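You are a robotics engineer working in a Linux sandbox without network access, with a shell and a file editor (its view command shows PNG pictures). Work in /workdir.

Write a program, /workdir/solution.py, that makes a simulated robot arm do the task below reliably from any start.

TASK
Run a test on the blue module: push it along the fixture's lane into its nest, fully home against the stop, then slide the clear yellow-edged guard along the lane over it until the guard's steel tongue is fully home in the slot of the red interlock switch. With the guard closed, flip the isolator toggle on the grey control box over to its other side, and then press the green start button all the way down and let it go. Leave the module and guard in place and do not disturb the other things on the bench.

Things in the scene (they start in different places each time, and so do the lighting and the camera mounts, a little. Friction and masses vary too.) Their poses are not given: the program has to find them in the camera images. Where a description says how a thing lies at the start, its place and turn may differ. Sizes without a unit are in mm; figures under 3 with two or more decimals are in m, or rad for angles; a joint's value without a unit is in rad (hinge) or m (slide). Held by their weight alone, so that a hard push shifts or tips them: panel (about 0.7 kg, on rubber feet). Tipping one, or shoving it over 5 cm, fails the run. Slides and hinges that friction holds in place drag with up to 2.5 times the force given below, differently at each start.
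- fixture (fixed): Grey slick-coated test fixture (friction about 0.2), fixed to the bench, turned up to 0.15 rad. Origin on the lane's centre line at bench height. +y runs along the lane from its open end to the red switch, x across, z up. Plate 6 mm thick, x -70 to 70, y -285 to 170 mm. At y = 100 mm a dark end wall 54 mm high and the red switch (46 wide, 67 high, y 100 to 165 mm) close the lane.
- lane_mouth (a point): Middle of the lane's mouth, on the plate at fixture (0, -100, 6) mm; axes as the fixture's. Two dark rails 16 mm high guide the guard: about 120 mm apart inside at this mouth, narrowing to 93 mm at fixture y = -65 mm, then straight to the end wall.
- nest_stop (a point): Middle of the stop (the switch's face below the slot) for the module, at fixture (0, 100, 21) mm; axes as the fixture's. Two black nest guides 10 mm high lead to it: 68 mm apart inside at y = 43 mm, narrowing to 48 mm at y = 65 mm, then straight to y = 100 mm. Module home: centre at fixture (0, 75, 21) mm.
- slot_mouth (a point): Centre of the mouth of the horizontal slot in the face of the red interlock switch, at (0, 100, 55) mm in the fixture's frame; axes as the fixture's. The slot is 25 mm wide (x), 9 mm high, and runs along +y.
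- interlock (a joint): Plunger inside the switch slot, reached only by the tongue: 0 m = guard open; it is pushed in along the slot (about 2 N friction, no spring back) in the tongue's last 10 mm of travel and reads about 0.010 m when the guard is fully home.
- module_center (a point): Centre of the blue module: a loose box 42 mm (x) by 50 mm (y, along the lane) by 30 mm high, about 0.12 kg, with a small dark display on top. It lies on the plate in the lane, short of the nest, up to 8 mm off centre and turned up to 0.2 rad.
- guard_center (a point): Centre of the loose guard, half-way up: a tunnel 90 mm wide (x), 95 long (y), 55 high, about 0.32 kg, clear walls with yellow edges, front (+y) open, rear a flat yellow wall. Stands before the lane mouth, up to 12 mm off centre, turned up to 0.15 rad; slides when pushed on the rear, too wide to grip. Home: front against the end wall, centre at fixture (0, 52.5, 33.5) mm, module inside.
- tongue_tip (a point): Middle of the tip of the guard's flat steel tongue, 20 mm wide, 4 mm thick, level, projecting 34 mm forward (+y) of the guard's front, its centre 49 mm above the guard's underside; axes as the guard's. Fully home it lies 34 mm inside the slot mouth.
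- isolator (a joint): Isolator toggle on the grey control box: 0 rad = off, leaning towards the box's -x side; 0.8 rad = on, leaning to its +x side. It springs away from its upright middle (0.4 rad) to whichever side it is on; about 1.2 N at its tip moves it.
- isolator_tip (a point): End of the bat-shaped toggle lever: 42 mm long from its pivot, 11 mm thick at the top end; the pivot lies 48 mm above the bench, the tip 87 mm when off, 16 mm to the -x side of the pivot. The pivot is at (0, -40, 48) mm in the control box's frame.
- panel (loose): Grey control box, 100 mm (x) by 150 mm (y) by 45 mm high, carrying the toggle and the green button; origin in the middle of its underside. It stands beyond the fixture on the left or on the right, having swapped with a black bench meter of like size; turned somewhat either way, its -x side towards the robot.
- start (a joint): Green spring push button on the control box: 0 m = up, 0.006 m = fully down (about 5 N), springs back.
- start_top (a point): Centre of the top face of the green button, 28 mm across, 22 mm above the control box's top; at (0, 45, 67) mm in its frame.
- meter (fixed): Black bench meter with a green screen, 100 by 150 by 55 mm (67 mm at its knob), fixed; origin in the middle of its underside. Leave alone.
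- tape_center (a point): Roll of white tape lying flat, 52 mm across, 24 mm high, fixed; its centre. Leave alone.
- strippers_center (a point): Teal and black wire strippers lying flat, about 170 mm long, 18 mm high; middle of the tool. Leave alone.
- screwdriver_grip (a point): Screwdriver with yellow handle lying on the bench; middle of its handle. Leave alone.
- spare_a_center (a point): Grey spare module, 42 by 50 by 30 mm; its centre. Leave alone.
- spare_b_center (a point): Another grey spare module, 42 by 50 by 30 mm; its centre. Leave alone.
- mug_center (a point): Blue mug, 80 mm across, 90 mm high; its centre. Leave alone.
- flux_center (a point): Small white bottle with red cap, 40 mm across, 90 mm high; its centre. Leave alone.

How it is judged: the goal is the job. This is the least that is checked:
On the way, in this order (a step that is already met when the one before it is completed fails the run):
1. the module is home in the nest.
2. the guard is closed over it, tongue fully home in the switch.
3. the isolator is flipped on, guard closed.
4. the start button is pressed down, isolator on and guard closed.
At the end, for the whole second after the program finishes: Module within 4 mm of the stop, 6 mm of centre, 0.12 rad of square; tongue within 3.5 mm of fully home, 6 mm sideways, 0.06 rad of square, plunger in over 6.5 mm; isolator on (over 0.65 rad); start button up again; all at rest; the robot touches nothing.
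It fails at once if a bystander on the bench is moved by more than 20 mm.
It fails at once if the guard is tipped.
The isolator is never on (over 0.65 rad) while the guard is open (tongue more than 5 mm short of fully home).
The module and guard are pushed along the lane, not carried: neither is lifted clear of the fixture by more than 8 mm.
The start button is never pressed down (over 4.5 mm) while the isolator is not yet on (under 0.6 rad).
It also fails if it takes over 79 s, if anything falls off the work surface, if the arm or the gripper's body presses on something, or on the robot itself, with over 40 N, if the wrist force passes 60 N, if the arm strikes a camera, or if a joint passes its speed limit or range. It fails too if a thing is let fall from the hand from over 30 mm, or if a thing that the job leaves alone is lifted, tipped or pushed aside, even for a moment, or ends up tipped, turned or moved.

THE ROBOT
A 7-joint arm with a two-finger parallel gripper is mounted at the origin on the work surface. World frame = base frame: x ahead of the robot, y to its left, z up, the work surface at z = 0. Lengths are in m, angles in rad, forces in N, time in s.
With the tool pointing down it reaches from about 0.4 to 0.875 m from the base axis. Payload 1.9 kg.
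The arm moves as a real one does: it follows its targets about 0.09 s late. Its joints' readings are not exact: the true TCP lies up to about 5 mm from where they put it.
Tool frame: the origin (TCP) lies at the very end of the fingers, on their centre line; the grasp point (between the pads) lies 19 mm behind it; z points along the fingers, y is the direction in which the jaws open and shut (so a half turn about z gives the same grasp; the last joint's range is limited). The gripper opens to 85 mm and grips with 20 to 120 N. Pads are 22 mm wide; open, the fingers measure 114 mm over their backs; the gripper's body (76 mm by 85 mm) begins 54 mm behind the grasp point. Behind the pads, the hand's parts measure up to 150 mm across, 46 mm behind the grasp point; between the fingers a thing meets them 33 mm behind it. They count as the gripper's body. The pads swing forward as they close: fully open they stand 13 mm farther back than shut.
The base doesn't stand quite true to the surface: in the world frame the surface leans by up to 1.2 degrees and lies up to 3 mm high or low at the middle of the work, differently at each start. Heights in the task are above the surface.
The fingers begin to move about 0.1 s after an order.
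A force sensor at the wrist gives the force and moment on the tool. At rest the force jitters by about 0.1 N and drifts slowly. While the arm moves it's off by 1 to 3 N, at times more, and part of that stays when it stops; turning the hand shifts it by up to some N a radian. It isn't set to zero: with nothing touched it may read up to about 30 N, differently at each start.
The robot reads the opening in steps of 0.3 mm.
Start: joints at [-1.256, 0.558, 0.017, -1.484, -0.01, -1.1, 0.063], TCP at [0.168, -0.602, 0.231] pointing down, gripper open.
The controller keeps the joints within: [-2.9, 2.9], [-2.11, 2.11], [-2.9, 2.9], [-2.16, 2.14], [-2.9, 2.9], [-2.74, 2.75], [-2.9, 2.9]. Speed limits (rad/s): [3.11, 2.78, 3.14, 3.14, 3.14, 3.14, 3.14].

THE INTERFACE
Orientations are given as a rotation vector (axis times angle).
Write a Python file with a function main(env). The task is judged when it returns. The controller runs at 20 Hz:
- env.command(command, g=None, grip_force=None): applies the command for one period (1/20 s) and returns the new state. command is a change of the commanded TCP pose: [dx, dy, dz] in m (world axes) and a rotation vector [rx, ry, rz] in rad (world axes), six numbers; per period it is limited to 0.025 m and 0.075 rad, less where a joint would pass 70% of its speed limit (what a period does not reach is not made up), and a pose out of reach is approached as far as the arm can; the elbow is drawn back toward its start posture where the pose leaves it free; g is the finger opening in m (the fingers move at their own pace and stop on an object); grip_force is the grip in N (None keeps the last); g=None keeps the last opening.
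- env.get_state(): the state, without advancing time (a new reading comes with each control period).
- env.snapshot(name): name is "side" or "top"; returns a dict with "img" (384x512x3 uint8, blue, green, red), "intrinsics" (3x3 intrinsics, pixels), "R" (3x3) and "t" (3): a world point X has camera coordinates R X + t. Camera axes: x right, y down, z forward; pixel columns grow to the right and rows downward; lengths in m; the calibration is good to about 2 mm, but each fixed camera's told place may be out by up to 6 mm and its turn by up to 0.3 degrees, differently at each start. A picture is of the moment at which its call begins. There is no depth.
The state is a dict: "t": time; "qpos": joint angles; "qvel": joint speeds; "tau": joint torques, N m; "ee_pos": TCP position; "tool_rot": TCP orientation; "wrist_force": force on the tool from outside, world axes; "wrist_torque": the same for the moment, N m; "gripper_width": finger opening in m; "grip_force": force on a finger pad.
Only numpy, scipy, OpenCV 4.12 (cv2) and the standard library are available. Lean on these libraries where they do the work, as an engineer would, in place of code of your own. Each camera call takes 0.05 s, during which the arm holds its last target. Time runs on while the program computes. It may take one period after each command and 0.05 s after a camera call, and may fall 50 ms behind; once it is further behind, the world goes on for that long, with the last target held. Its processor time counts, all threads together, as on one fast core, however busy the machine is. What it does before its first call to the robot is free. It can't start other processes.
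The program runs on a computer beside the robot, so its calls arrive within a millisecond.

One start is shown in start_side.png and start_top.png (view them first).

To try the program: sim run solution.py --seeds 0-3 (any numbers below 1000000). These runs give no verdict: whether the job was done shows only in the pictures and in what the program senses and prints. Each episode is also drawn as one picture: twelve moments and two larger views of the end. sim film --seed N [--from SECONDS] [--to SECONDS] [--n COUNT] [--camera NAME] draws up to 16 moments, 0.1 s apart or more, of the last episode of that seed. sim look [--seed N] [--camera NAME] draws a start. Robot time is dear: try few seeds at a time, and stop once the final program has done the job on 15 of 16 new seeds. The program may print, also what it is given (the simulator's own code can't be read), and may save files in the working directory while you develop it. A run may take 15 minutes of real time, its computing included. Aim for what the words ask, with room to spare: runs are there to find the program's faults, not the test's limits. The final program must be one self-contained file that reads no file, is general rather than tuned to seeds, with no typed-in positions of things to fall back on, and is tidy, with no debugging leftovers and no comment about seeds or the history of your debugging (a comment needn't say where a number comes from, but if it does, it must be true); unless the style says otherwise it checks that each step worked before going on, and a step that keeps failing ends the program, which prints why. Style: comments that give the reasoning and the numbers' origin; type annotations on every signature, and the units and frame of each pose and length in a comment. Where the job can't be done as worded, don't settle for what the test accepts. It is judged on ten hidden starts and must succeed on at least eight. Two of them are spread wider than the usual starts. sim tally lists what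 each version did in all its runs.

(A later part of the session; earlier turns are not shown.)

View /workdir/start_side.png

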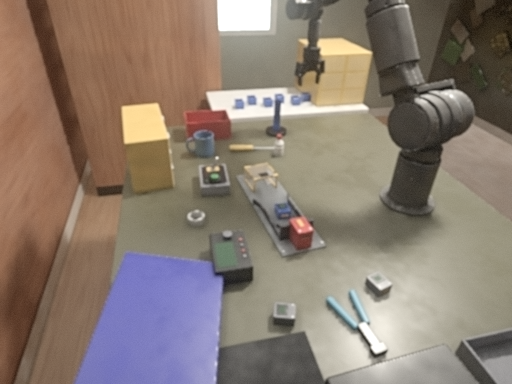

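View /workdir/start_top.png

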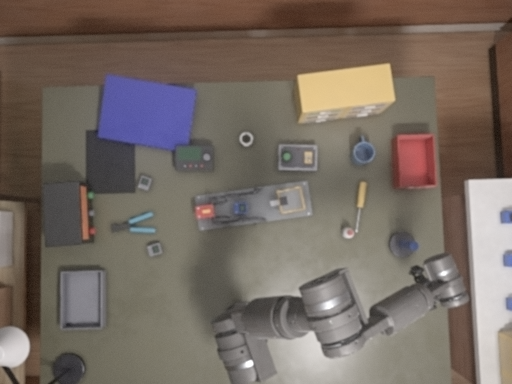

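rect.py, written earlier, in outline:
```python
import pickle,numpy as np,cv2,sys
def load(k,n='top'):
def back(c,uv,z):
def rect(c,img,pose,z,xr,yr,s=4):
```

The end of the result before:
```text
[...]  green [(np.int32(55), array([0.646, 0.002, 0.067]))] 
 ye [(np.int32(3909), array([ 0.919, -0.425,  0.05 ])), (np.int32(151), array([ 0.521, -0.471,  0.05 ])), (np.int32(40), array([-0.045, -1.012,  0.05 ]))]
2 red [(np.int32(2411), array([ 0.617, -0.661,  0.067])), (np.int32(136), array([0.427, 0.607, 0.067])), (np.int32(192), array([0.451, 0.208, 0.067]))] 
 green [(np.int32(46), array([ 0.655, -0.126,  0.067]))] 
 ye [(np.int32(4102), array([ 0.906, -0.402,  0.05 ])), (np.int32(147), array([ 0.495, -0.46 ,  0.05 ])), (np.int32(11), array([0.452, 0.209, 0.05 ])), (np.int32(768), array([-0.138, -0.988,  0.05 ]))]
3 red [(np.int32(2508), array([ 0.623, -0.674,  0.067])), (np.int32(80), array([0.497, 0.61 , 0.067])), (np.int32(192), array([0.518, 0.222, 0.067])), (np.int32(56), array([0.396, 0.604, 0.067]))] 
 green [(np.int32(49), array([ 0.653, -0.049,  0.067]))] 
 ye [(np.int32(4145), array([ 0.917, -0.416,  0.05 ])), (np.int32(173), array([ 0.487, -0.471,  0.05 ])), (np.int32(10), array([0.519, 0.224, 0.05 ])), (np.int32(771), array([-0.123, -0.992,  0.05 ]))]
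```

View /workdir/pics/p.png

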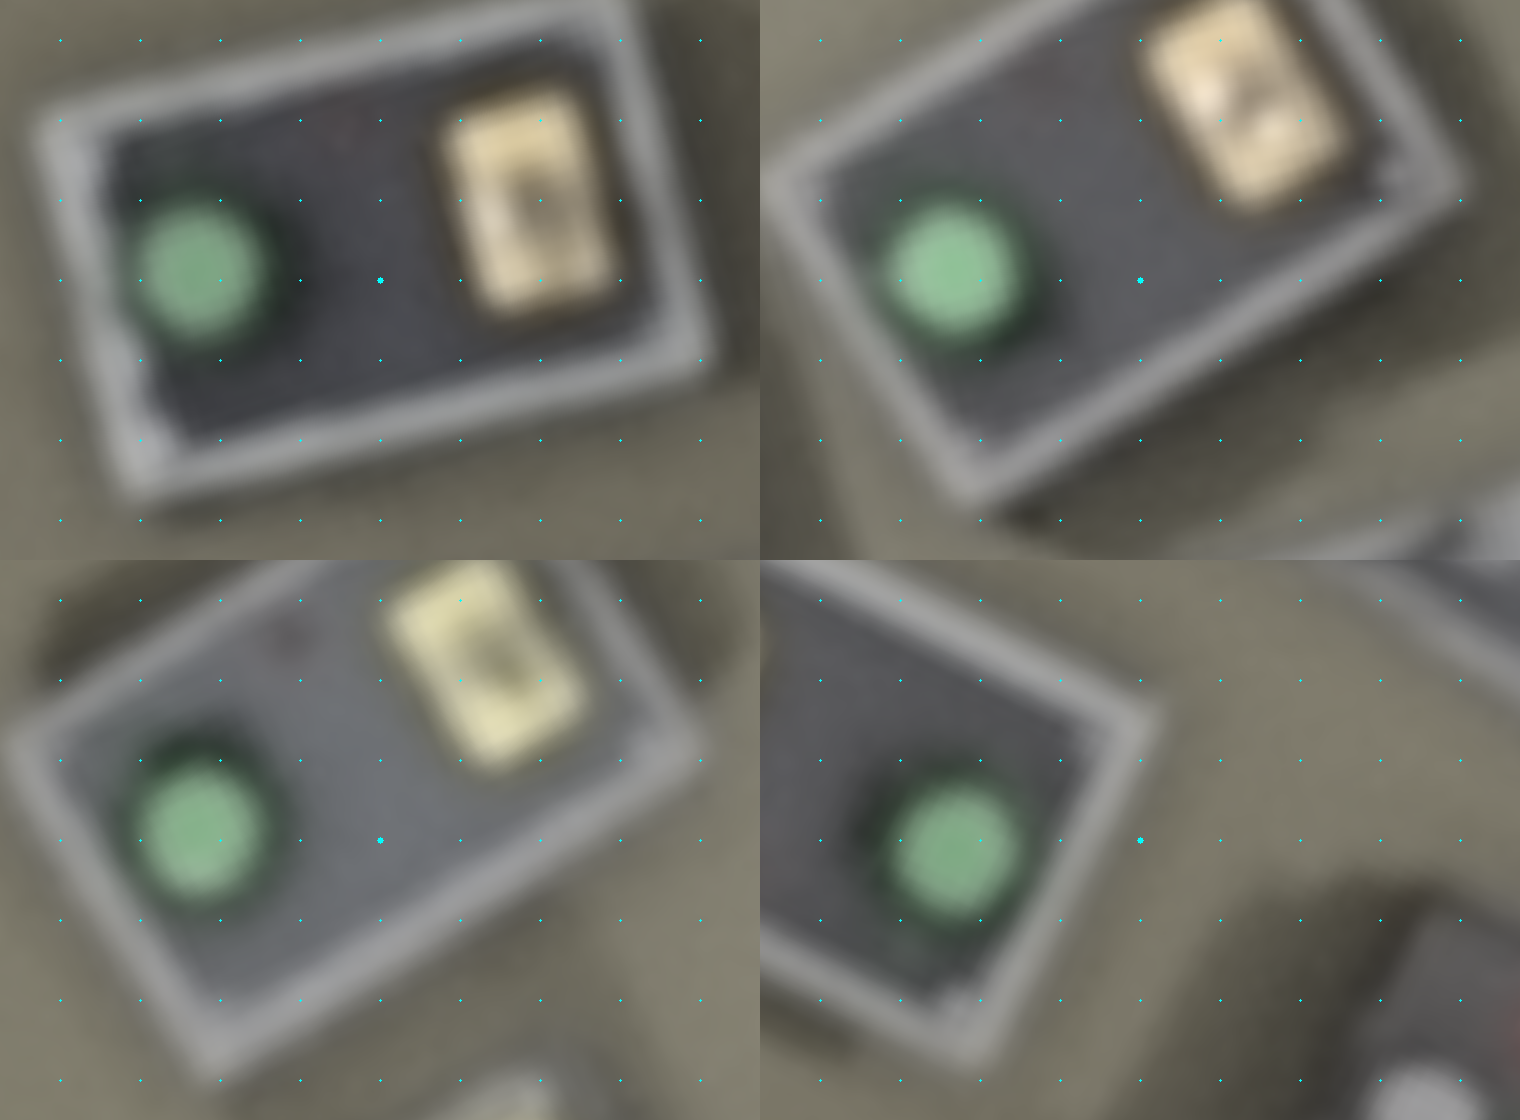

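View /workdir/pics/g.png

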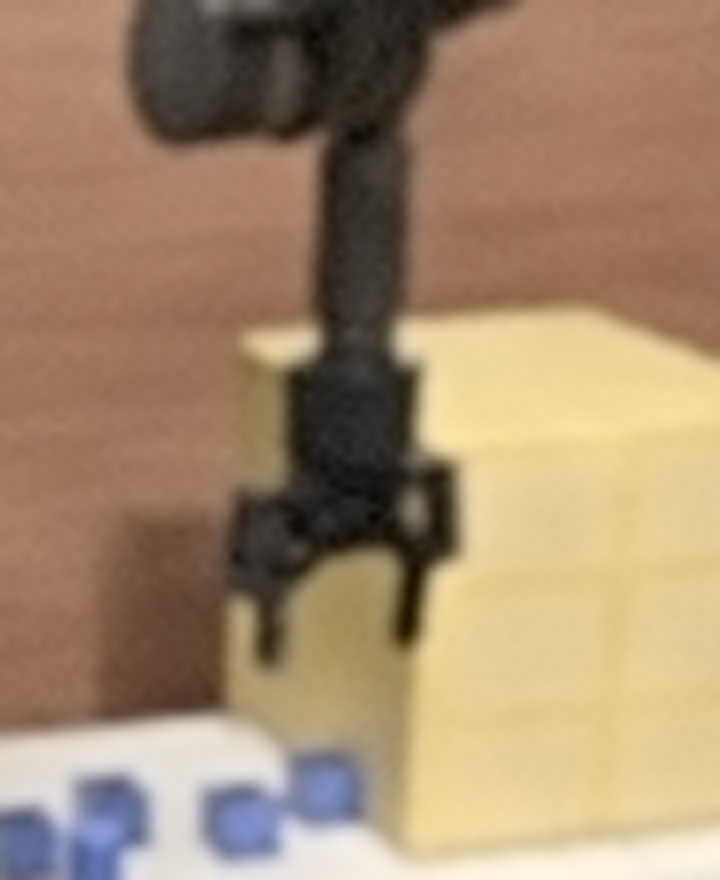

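```bash
cd /workdir; cat > vis.py <<'E'
import numpy as np, cv2
from dataclasses import dataclass
from scipy.optimize import least_squares
from scipy.special import expit
MM=1e-3
@dataclass
class Part:
    outline: np.ndarray
    z0: float
    z1: float
    colour: tuple
def box(x0,x1,y0,y1,z0,z1,c): return Part(np.array([[x0,y0],[x1,y0],[x1,y1],[x0,y1]])*MM,z0*MM,z1*MM,c)
def bar(x0,y0,x1,y1,w,z0,z1,c): return Part(np.array([[x0,y0],[x0+w,y0],[x1+w,y1],[x1,y1]])*MM,z0*MM,z1*MM,c)
def disc(x,y,r,z0,z1,c):
    a=np.arange(10)*np.pi/5
    return Part(np.c_[x+r*np.cos(a),y+r*np.sin(a)]*MM,z0*MM,z1*MM,c)
BENCH=(95,110,112);GREY=(135,128,128);DARK=(60,58,58);RED=(85,85,195);YEL=(140,190,210);BLUE=(150,90,65);GREEN=(135,175,130);LIGHT=(160,160,158)
FIX=[box(-70,70,-285,170,0,6,GREY)]
for s in(1,-1):
    FIX+=[bar(s*46.5,-65,s*46.5,100,s*6,6,22,DARK),bar(s*60,-100,s*46.5,-65,s*6,6,22,DARK),bar(s*24,65,s*24,100,s*6,6,16,DARK),bar(s*34,43,s*24,65,s*6,6,16,DARK)]
FIX+=[box(-52,52,100,108,6,60,DARK),box(-23,23,100,165,6,73,RED),box(-8,8,111,143,73,73.1,YEL)]
MOD=[box(-21,21,-25,25,6,36,BLUE),box(-13,13,-17,3,36,36.1,DARK)]
GUARD=[box(-10,10,47.5,81.5,53,57,LIGHT),box(-45,45,-47.5,-42,6,61,YEL),box(-45,45,42,47.5,56,61,YEL),box(-45,-40,-47.5,47.5,56,61,YEL),box(40,45,-47.5,47.5,56,61,YEL),box(-15,15,15,40,61,62,DARK)]
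PANEL=[box(-50,50,-75,75,0,45,LIGHT),box(-42,42,-66,66,45,45.1,DARK),box(-26,26,-57,-23,45.1,45.2,YEL),disc(0,45,14,60,67,GREEN)]
def rot(a): return np.array([[np.cos(a),-np.sin(a)],[np.sin(a),np.cos(a)]])
def place(pose,p): return np.asarray(p)@rot(pose[2]).T+pose[:2]
class View:
    def __init__(s,c,img): s.img=img.astype('f4'); s.P=c['intrinsics']@np.c_[c['R'],c['t']]
    def project(s,xy,z):
        q=xy@s.P[:,:2].T+s.P[:,2]*z+s.P[:,3]; return q[...,:2]/q[...,2:]
def coverage(poly,px):
    h=poly[cv2.convexHull(poly.astype('f4'),returnPoints=False)[:,0]]
    e=np.roll(h,-1,0)-h; n=np.c_[-e[:,1],e[:,0]]/np.linalg.norm(e,axis=1)[:,None]
    d=n@px.T-(n*h).sum(1)[:,None]
    return expit(d/0.40).prod(0)
def layers(v,parts,pose,px):
    out=[]
    for p in parts:
        xy=place(pose,p.outline); top=v.project(xy,p.z1)
        if p.z1-p.z0>8*MM: out.append((p.z1,coverage(np.r_[top,v.project(xy,p.z0)],px),p.colour))
        out.append((p.z1,coverage(top,px),p.colour))
    return out
def search(v,parts,yaws,z,res=4*MM):
    xs=np.arange(.2,1.0,res); ys=np.arange(-.7,.7,res)
    g=np.stack(np.meshgrid(xs,ys),-1)
    flat=cv2.remap(v.img,v.project(g,z).astype('f4'),None,cv2.INTER_LINEAR)
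    best=(-1,None)
    for a in yaws:
        ol=[p.outline@rot(a).T/res for p in parts]; lo=np.floor(np.vstack(ol).min(0))-2; hi=np.ceil(np.vstack(ol).max(0))+2
        T=np.empty((int(hi[1]-lo[1])+1,int(hi[0]-lo[0])+1,3),'u1');T[:]=BENCH
        for p,o in zip(parts,ol): cv2.fillConvexPoly(T,np.int32((o-lo)*16),p.colour,cv2.LINE_AA,4)
        _,sc,_,at=cv2.minMaxLoc(cv2.matchTemplate(flat,T.astype('f4'),cv2.TM_CCOEFF_NORMED))
        if sc>best[0]: best=(sc,np.array([*(g[at[1],at[0]]-lo*res),a]))
    return best
def fit(v,parts,pose,others=(),dbg=None):
    pts=np.vstack([v.project(place(pose,p.outline),z) for p in parts for z in(p.z0,p.z1)])
    m=np.zeros(v.img.shape[:2],'u1'); cv2.fillConvexPoly(m,cv2.convexHull(np.int32(pts.round())),1); m=cv2.dilate(m,np.ones((7,7),'u1'))
    r,c=np.nonzero(m); px=np.c_[c,r].astype(float); seen=v.img[r,c]
    fixed=[l for ps,po in others for l in layers(v,ps,po,px) if l[1].max()>.01]
    u=(px-px.mean(0))/np.ptp(px,axis=0)
    def model(q):
        L=sorted(fixed+layers(v,parts,q,px),key=lambda l:l[0])
        rest=np.ones(len(px)); A=[]
        for _,cv,_ in L[::-1]:
            A.append(rest*cv); rest=rest*(1-cv)
        A=np.array(A+[rest,u[:,0],u[:,1]]).T; c0=np.array([l[2] for l in L[::-1]]+[BENCH,(0,0,0),(0,0,0)],float)
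        return A@np.linalg.solve(A.T@A+.3*np.eye(len(c0)),A.T@seen+.3*c0)
    sc=np.array([MM,MM,.01])
    f=least_squares(lambda d:(model(pose+d*sc)-seen).ravel(),np.zeros(3),loss='soft_l1',f_scale=8,xtol=1e-2,ftol=1e-4,max_nfev=20)
    q=pose+f.x*sc
    if dbg is not None:
        o=v.img.copy(); o[r,c]=model(q); dbg.append(o)
    return q,1-f.fun.var()/seen.var(0).mean(),f.nfev
E
cat > t1.py <<'E'
from vis import *; import rect,time
o1=[];o2=[]
for k in range(4):
    c,img=rect.load(k); v=View(c,img); t=time.time()
    shift=lambda ps,y:[Part(p.outline+[0,y],p.z0,p.z1,p.colour) for p in ps]
    s,f=search(v,FIX,np.arange(-.3,.31,.05),.02); s2,p=search(v,PANEL,np.arange(-.8,.81,.1),.045); print(s,f,s2,p,time.time()-t)
    d=[]
    f,q,n=fit(v,FIX,f,dbg=d); print(f,q,n,time.time()-t)
    p,q,n=fit(v,PANEL,p,dbg=d); print(p,q,n,time.time()-t)
    o1.append(np.hstack([rect.rect(c,img,f,.006,80,(-300,180),2),rect.rect(c,img,f,.065,80,(-300,180),2)]))
    o2.append(np.hstack([rect.rect(c,i,p,.045,60,(-90,90),3) for i in(img,d[1])]))
cv2.imwrite('pics/f.png',np.vstack(o1));cv2.imwrite('pics/p.png',np.vstack(o2))
E
python3 t1.py
```

View /workdir/pics/f.png

View /workdir/pics/p.png

```text
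0.6169402003288269 [ 0.428 -0.076 -0.15 ] 0.6788468956947327 [ 0.596 -0.124 -0.1  ] 0.23311185836791992
[ 0.42933662 -0.07662195 -0.12226142] 0.4842736178705844 5 0.3580641746520996
[ 0.5936003  -0.12297417 -0.06565086] 0.8692334967569384 6 0.37717509269714355
0.5979146361351013 [ 0.488 -0.004  0.05 ] 0.5879372358322144 [ 0.66 -0.04  0.3 ] 0.21485567092895508
[ 0.48880982 -0.00725454  0.04962468] 0.4963348567104904 9 0.4169449806213379
[ 0.66035196 -0.03999264  0.31023456] 0.8525316786120847 4 0.43128490447998047
0.6250677108764648 [0.468 0.084 0.15 ] 0.5313692092895508 [ 0.66  -0.168  0.1  ] 0.21642589569091797
[0.467086   0.08139974 0.14244176] 0.5257669394464612 7 0.3728947639465332
[ 0.65935882 -0.16964421  0.12868571] 0.7989551100425711 5 0.38939690589904785
0.6148456931114197 [ 0.5   0.1  -0.15] 0.6842305660247803 [ 6.52000000e-01 -9.20000000e-02 -2.22044605e-16] 0.21137714385986328
[ 0.49868057  0.09675163 -0.14755607] 0.518000706964465 7 0.36954236030578613
[ 0.65326742 -0.09354432 -0.01258201] 0.8741571638641651 6 0.38808488845825195
```

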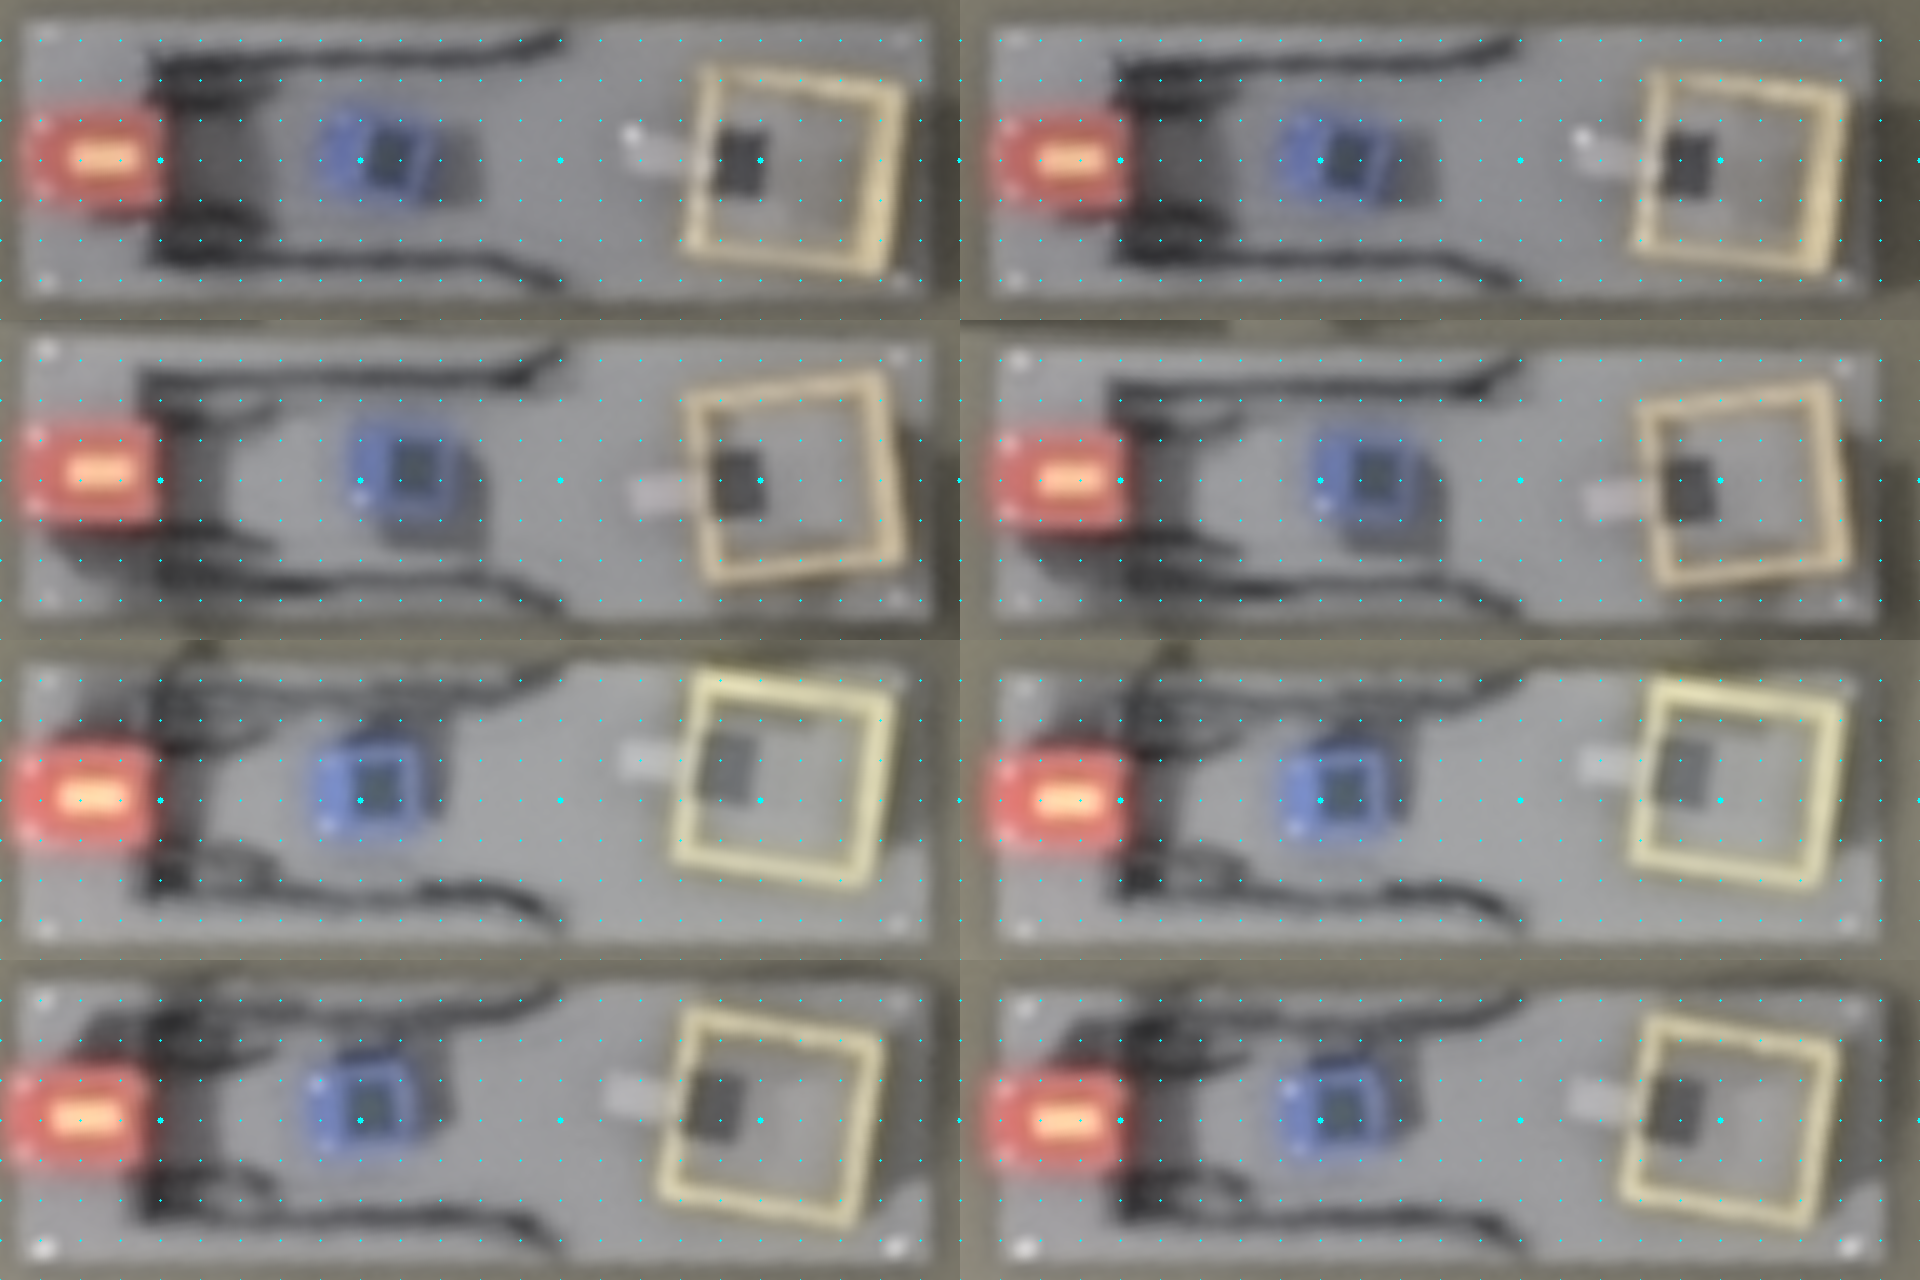

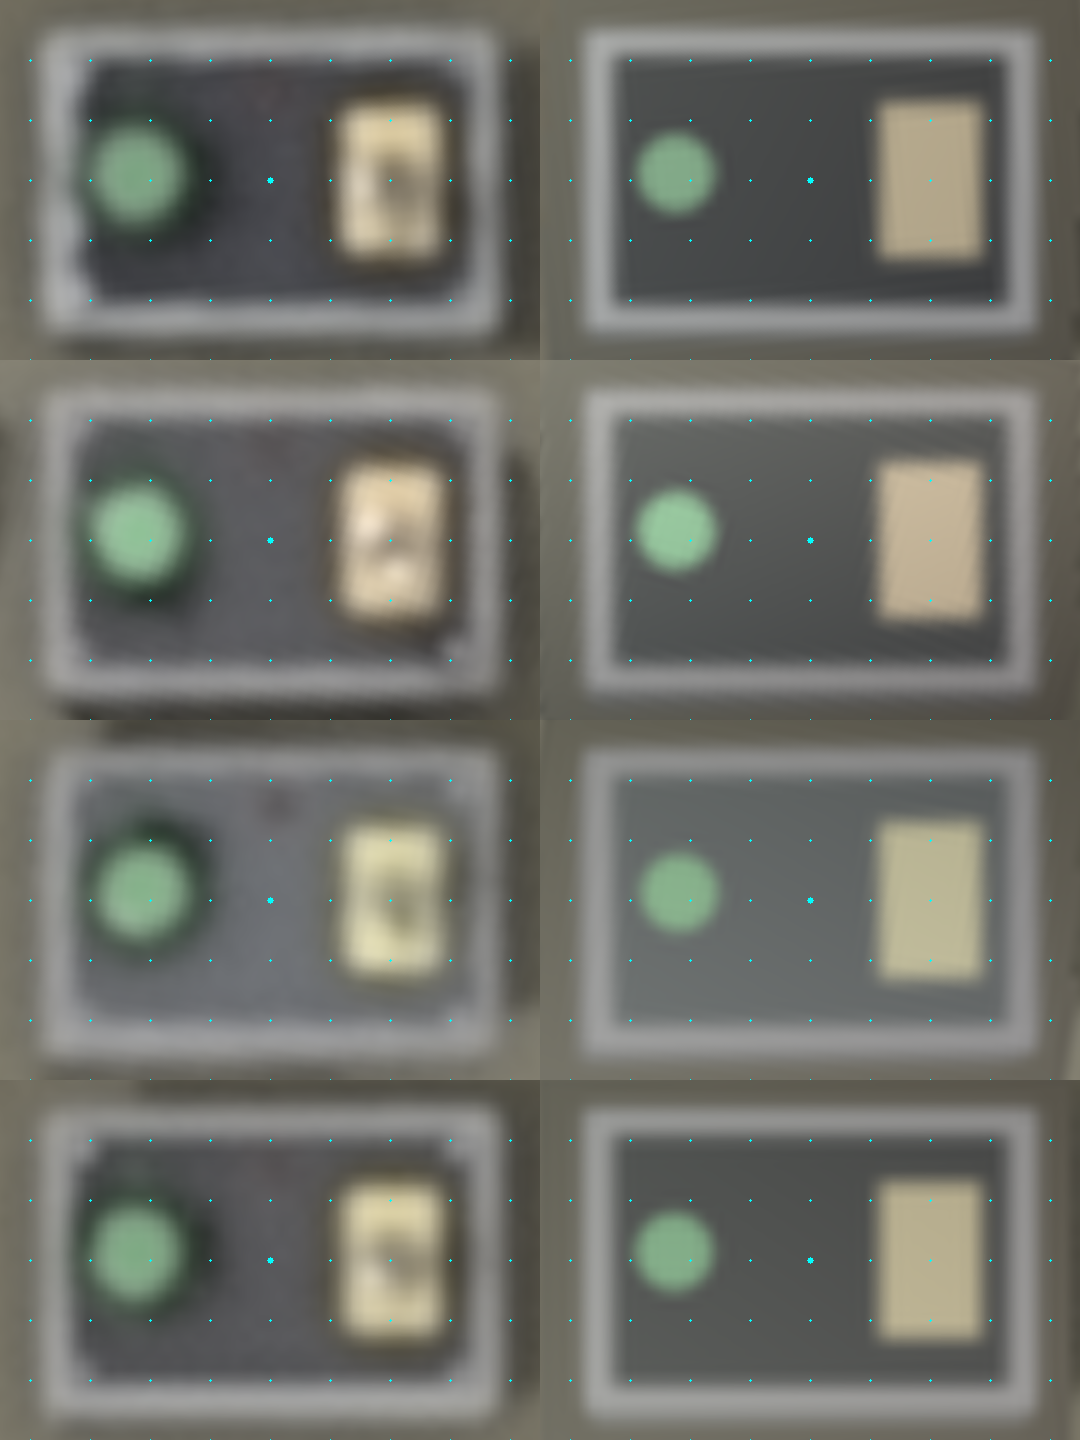

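```bash
cd /workdir; cat > exp_body.py <<'E'
import pickle
from scipy.spatial.transform import Rotation as Rot
class Arm:
    def __init__(s,env):
        s.env=env; s.st=env.get_state(); s.p=s.st['ee_pos'].copy(); s.R=Rot.from_rotvec(s.st['tool_rot']); s.log=[]; s.tag=''
    def step(s,p=None,R=None,g=None):
        p=s.p if p is None else p; R=s.R if R is None else R
        s.st=s.env.command(np.r_[p-s.p,(R*s.R.inv()).as_rotvec()],g=g,grip_force=20); s.p=np.array(p);s.R=R
        s.log.append((s.tag,s.p,s.st))
    def wait(s,n,g=None):
        for _ in range(n): s.step(g=g)
    def move(s,p,R=None,v=.25,g=None):
        R=s.R if R is None else R; p0,R0=s.p,s.R; w=(R*R0.inv()).as_rotvec(); d=np.linalg.norm(p-p0)
        n=int(20*max(1.6*d/v,1.6*np.linalg.norm(w)/1.,np.sqrt(6*d/1.)))+1
        for i in range(1,n+1):
            u=i/n;u=u*u*(3-2*u); s.step(p0+u*(p-p0),Rot.from_rotvec(u*w)*R0,g)
    def touch(s,d,dist,v,thr=5):
        s.wait(6); f0=s.st['wrist_force']
        for i in range(int(dist/v*20)):
            s.step(s.p+d*v/20)
            if -(s.st['wrist_force']-f0)@d>thr: break
        s.wait(8); print(s.tag,s.st['t'],s.st['ee_pos'],s.p,s.st['wrist_force']-f0); return s.st['ee_pos']
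def main(env):
    a=Arm(env); c=env.snapshot('top'); v=View(c,c['img']); shots=[]
    _,f=search(v,FIX,np.arange(-.3,.31,.05),.02); f,_,_=fit(v,FIX,f); print(f)
    W=lambda x,y,z:np.r_[place(f,[x*MM,y*MM]),z*MM]
    X=np.r_[rot(f[2])[:,0],0];Y=np.r_[rot(f[2])[:,1],0];Z=np.array([0,0,1.])
    R=Rot.from_euler('z',f[2]-np.pi/2)*Rot.from_euler('x',np.pi)
    try:
        a.tag='go';a.move(np.array([.48,-.35,.23]),R,g=0,v=.35);a.move(W(0,132,150),v=.35); a.move(W(0,132,95)); a.wait(5); shots.append(env.snapshot('side'))
        a.tag='top';p=a.touch(-Z,.04,.012); z=p[2]/MM
        a.tag='m';a.move(a.p+Z*.01);a.move(W(0,65,z+10));a.move(W(0,65,z-20))
        a.tag='front';p=a.touch(Y,.05,.02); y=(p-W(0,0,0))@Y/MM; print('y',y)
        a.tag='m';a.move(a.p-Y*.01);a.move(W(0,y-10,z+10),g=.085);a.move(W(0,y+50,z+10));a.move(W(0,y+50,z-32)); shots.append(env.snapshot('side'))
        a.tag='x+';p=a.touch(X,.05,.012); print((p-W(0,0,0))@X/MM,a.st['gripper_width'])
        a.tag='m';a.move(a.p-X*.025)
        a.tag='x-';p=a.touch(-X,.05,.006); print((p-W(0,0,0))@X/MM,a.st['gripper_width'])
        a.tag='m';a.move(a.p+X*.015);a.move(a.p+Z*.06);a.move(W(0,y-89-88,z+20),g=.02);a.move(W(0,y-89-88,z-45))
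        a.tag='plate';p=a.touch(-Z,.04,.012);shots.append(env.snapshot('side'))
        a.tag='m';a.move(a.p+Z*.1)
    finally: pickle.dump((a.log,shots),open('data/exp1.pkl','wb'))
E
cat vis.py exp_body.py > exp.py; sim run exp.py --seeds 0; python3 -c "import matplotlib; print(matplotlib.__version__)"
```

```text
seed 0: ran (27.48 s, 0.23 s of it while the program computed)
  peaks (forces smoothed over 0.04 s; joint_speed as a share of its limit): {'wrist_N': 42.36, 'joint_speed': 0.27}
  printed:
    [ 0.49867843  0.09674016 -0.14751579]
    top 7.8333 [0.51812684 0.22693387 0.08025505] [0.51807997 0.22730655 0.0782    ] [-2.58669844  0.82970172 19.45141711]
    front 10.9333 [0.51083703 0.17888746 0.06121162] [0.51131883 0.18180614 0.06025505] [-0.96249937 -8.20379308  0.48091541]
    y 83.04220637522593
    x+ 15.1833 [0.53491264 0.22551897 0.04858956] [0.53722463 0.22551539 0.04825505] [-8.41579091  0.63901153  3.59854686]
    16.91259867294772 0.084888
    x- 19.2833 [0.49641373 0.23130616 0.04954797] [0.49469164 0.23183559 0.04825505] [ 7.22697169 -0.82063004 -2.97659893]
    -22.018792333323148 0.084888
    plate 25.3333 [0.48477794 0.00343372 0.01102918] [0.48486838 0.00380282 0.00885505] [-3.41197811  3.55325078 32.43926305]
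seed 0 drawn, picture: /workdir/pics/film_5_0.png
1 run
Traceback (most recent call last):
  File "<string>", line 1, in <module>
    import matplotlib; print(matplotlib.__version__)
    ^^^^^^^^^^^^^^^^^
ModuleNotFoundError: No module named 'matplotlib'
```

```bash
cd /workdir; cat > plot.py <<'E'
import numpy as np,cv2
def plot(t,panels,fn,W=1800,H=260):
    out=[]
    for name,Y in panels:
        Y=np.asarray(Y).reshape(len(t),-1); im=np.full((H,W,3),255,'u1'); lo,hi=Y.min(),Y.max()
        if name.count(':')==2: lo,hi=map(float,name.split(':')[1:])
        X=(np.asarray(t)-t[0])/(t[-1]-t[0])*(W-1)
        for s in range(int(t[0])+1,int(t[-1])+1):
            x=int((s-t[0])/(t[-1]-t[0])*(W-1)); cv2.line(im,(x,0),(x,H),(225,225,225)); 
            if s%2==0: cv2.putText(im,str(s),(x,H-3),0,.4,(0,0,0))
        for v in np.linspace(lo,hi,5):
            y=int((hi-v)/(hi-lo)*(H-1)); cv2.line(im,(0,y),(W,y),(225,225,225)); cv2.putText(im,f'{v:.3g}',(0,max(y,24)),0,.4,(0,0,0))
        for j in range(Y.shape[1]):
            cv2.polylines(im,[np.int32(np.c_[X,(hi-Y[:,j].clip(lo,hi))/(hi-lo)*(H-1)])],False,[(0,0,220),(0,150,0),(220,0,0),(0,0,0)][j%4],1,cv2.LINE_AA)
        cv2.putText(im,name,(60,12),0,.5,(0,0,0)); out.append(im)
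    cv2.imwrite(fn,np.vstack(out))
E
python3 -c "
import pickle,numpy as np,cv2,plot
L,sh=pickle.load(open('data/exp1.pkl','rb'))
t=[l[2]['t'] for l in L];F=np.array([l[2]['wrist_force'] for l in L]);P=np.array([l[2]['ee_pos'] for l in L]);C=np.array([l[1] for l in L])
plot.plot(t,[('F:-6:6',F-F[110]),('err:-4:4',(P-C)*1e3),('P',P-P[110]),('w',[l[2]['gripper_width'] for l in L])],'pics/pl.png')
np.set_printoptions(precision=2,suppress=True)
for tag in('top','front','x+'):
  I=[i for i,l in enumerate(L) if l[0]==tag]; print(tag)
  for i in I[-17:]: print(round(t[i],2),C[i]*1e3,P[i]*1e3,F[i]-F[I[5]])
cv2.imwrite('pics/g.png',np.hstack([cv2.resize(s['img'][100:280,240:350],None,fx=5,fy=5,interpolation=cv2.INTER_CUBIC) for s in sh]))
"
```

View /workdir/pics/pl.png

View /workdir/pics/g.png

View /workdir/pics/film_5_0.png

```text
top
7.03 [518.08 227.31  83.  ] [518.02 226.91  84.94] [ 0.01 -0.35  0.07]
7.08 [518.08 227.31  82.4 ] [518.06 226.94  84.35] [-0.02  0.03  0.06]
7.13 [518.08 227.31  81.8 ] [518.1  226.95  83.75] [-0.38  0.12  0.25]
7.18 [518.08 227.31  81.2 ] [518.1  226.95  83.14] [-0.35  0.22  0.23]
7.23 [518.08 227.31  80.6 ] [518.11 226.95  82.54] [-0.11  0.35  0.  ]
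7.28 [518.08 227.31  80.  ] [518.1  226.96  81.94] [0.02 0.07 0.  ]
7.33 [518.08 227.31  79.4 ] [518.1  226.95  81.33] [-0.05 -0.08 -0.08]
7.38 [518.08 227.31  78.8 ] [518.1  226.95  80.73] [-0.09 -0.1   0.09]
7.43 [518.08 227.31  78.2 ] [518.14 226.94  80.29] [-2.82  0.35 15.11]
7.48 [518.08 227.31  78.2 ] [518.13 226.93  80.21] [-2.96  1.9  26.97]
7.53 [518.08 227.31  78.2 ] [518.14 226.94  80.21] [-4.01  1.02 26.82]
7.58 [518.08 227.31  78.2 ] [518.15 226.94  80.23] [-3.8   0.9  25.14]
7.63 [518.08 227.31  78.2 ] [518.14 226.94  80.23] [-3.63  0.74 23.86]
7.68 [518.08 227.31  78.2 ] [518.14 226.94  80.24] [-3.45  0.74 22.67]
7.73 [518.08 227.31  78.2 ] [518.13 226.94  80.25] [-3.04  0.87 21.6 ]
7.78 [518.08 227.31  78.2 ] [518.13 226.94  80.25] [-2.73  0.85 20.21]
7.83 [518.08 227.31  78.2 ] [518.13 226.93  80.26] [-2.59  0.83 19.45]
front
10.13 [510.14 173.89  60.26] [509.85 171.91  62.22] [ 0.2   0.21 -0.58]
10.18 [510.29 174.88  60.26] [509.99 172.89  61.95] [-0.05  0.33 -0.31]
10.23 [510.44 175.87  60.26] [510.11 173.85  61.66] [-0.47  0.28 -0.17]
10.28 [510.58 176.86  60.26] [510.23 174.82  61.43] [-0.12 -0.12 -0.26]
10.33 [510.73 177.85  60.26] [510.37 175.79  61.28] [ 0.15 -0.07 -0.41]
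10.38 [510.88 178.84  60.26] [510.54 176.78  61.21] [-0.16 -0.01 -0.31]
10.43 [511.02 179.83  60.26] [510.71 177.78  61.18] [ 0.11  0.07 -0.22]
10.48 [511.17 180.82  60.26] [510.88 178.77  61.18] [ 0.24  0.04 -0.1 ]
10.53 [511.32 181.81  60.26] [510.84 178.91  61.19] [ 1.3  -8.57  0.29]
10.58 [511.32 181.81  60.26] [510.84 178.9   61.19] [-0.31 -8.67  1.39]
10.63 [511.32 181.81  60.26] [510.84 178.9   61.18] [-0.59 -9.55  3.39]
10.68 [511.32 181.81  60.26] [510.83 178.89  61.18] [-0.99 -8.8   3.48]
10.73 [511.32 181.81  60.26] [510.84 178.9   61.19] [-1.05 -8.86  2.48]
10.78 [511.32 181.81  60.26] [510.84 178.89  61.2 ] [-1.13 -8.64  2.27]
10.83 [511.32 181.81  60.26] [510.84 178.89  61.19] [-1.18 -8.41  1.81]
10.88 [511.32 181.81  60.26] [510.84 178.88  61.2 ] [-1.13 -8.18  1.37]
10.93 [511.32 181.81  60.26] [510.84 178.89  61.21] [-0.96 -8.2   0.48]
x+
14.38 [532.48 226.22  48.26] [531.01 226.66  49.1 ] [-0.09 -0.42 -0.1 ]
14.43 [533.07 226.13  48.26] [531.75 226.37  49.13] [-0.11 -0.29 -0.48]
14.48 [533.66 226.04  48.26] [532.47 226.16  49.16] [-0.18 -0.08  0.05]
14.53 [534.26 225.96  48.26] [533.11 226.    49.16] [ 0.09 -0.05  0.11]
14.58 [534.85 225.87  48.26] [533.73 225.86  49.16] [ 0.01 -0.06 -0.43]
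14.63 [535.44 225.78  48.26] [534.35 225.74  49.16] [-0.14 -0.41 -0.23]
14.68 [536.04 225.69  48.26] [534.97 225.62  49.16] [-0.18 -0.01 -0.07]
14.73 [536.63 225.6   48.26] [534.96 225.54  49.06] [-3.93  0.98  1.49]
14.78 [537.22 225.52  48.26] [534.96 225.54  48.93] [-6.39  1.33  2.63]
14.83 [537.22 225.52  48.26] [534.94 225.52  48.8 ] [-8.47  1.57  3.25]
14.88 [537.22 225.52  48.26] [534.93 225.51  48.68] [-8.81  1.17  3.47]
14.93 [537.22 225.52  48.26] [534.91 225.51  48.6 ] [-8.57  1.17  3.52]
14.98 [537.22 225.52  48.26] [534.91 225.5   48.59] [-8.57  1.15  3.39]
15.03 [537.22 225.52  48.26] [534.91 225.51  48.58] [-8.44  0.94  3.5 ]
15.08 [537.22 225.52  48.26] [534.91 225.52  48.59] [-8.54  1.    3.53]
15.13 [537.22 225.52  48.26] [534.91 225.51  48.59] [-8.35  0.75  3.64]
15.18 [537.22 225.52  48.26] [534.91 225.52  48.59] [-8.42  0.64  3.6 ]
```

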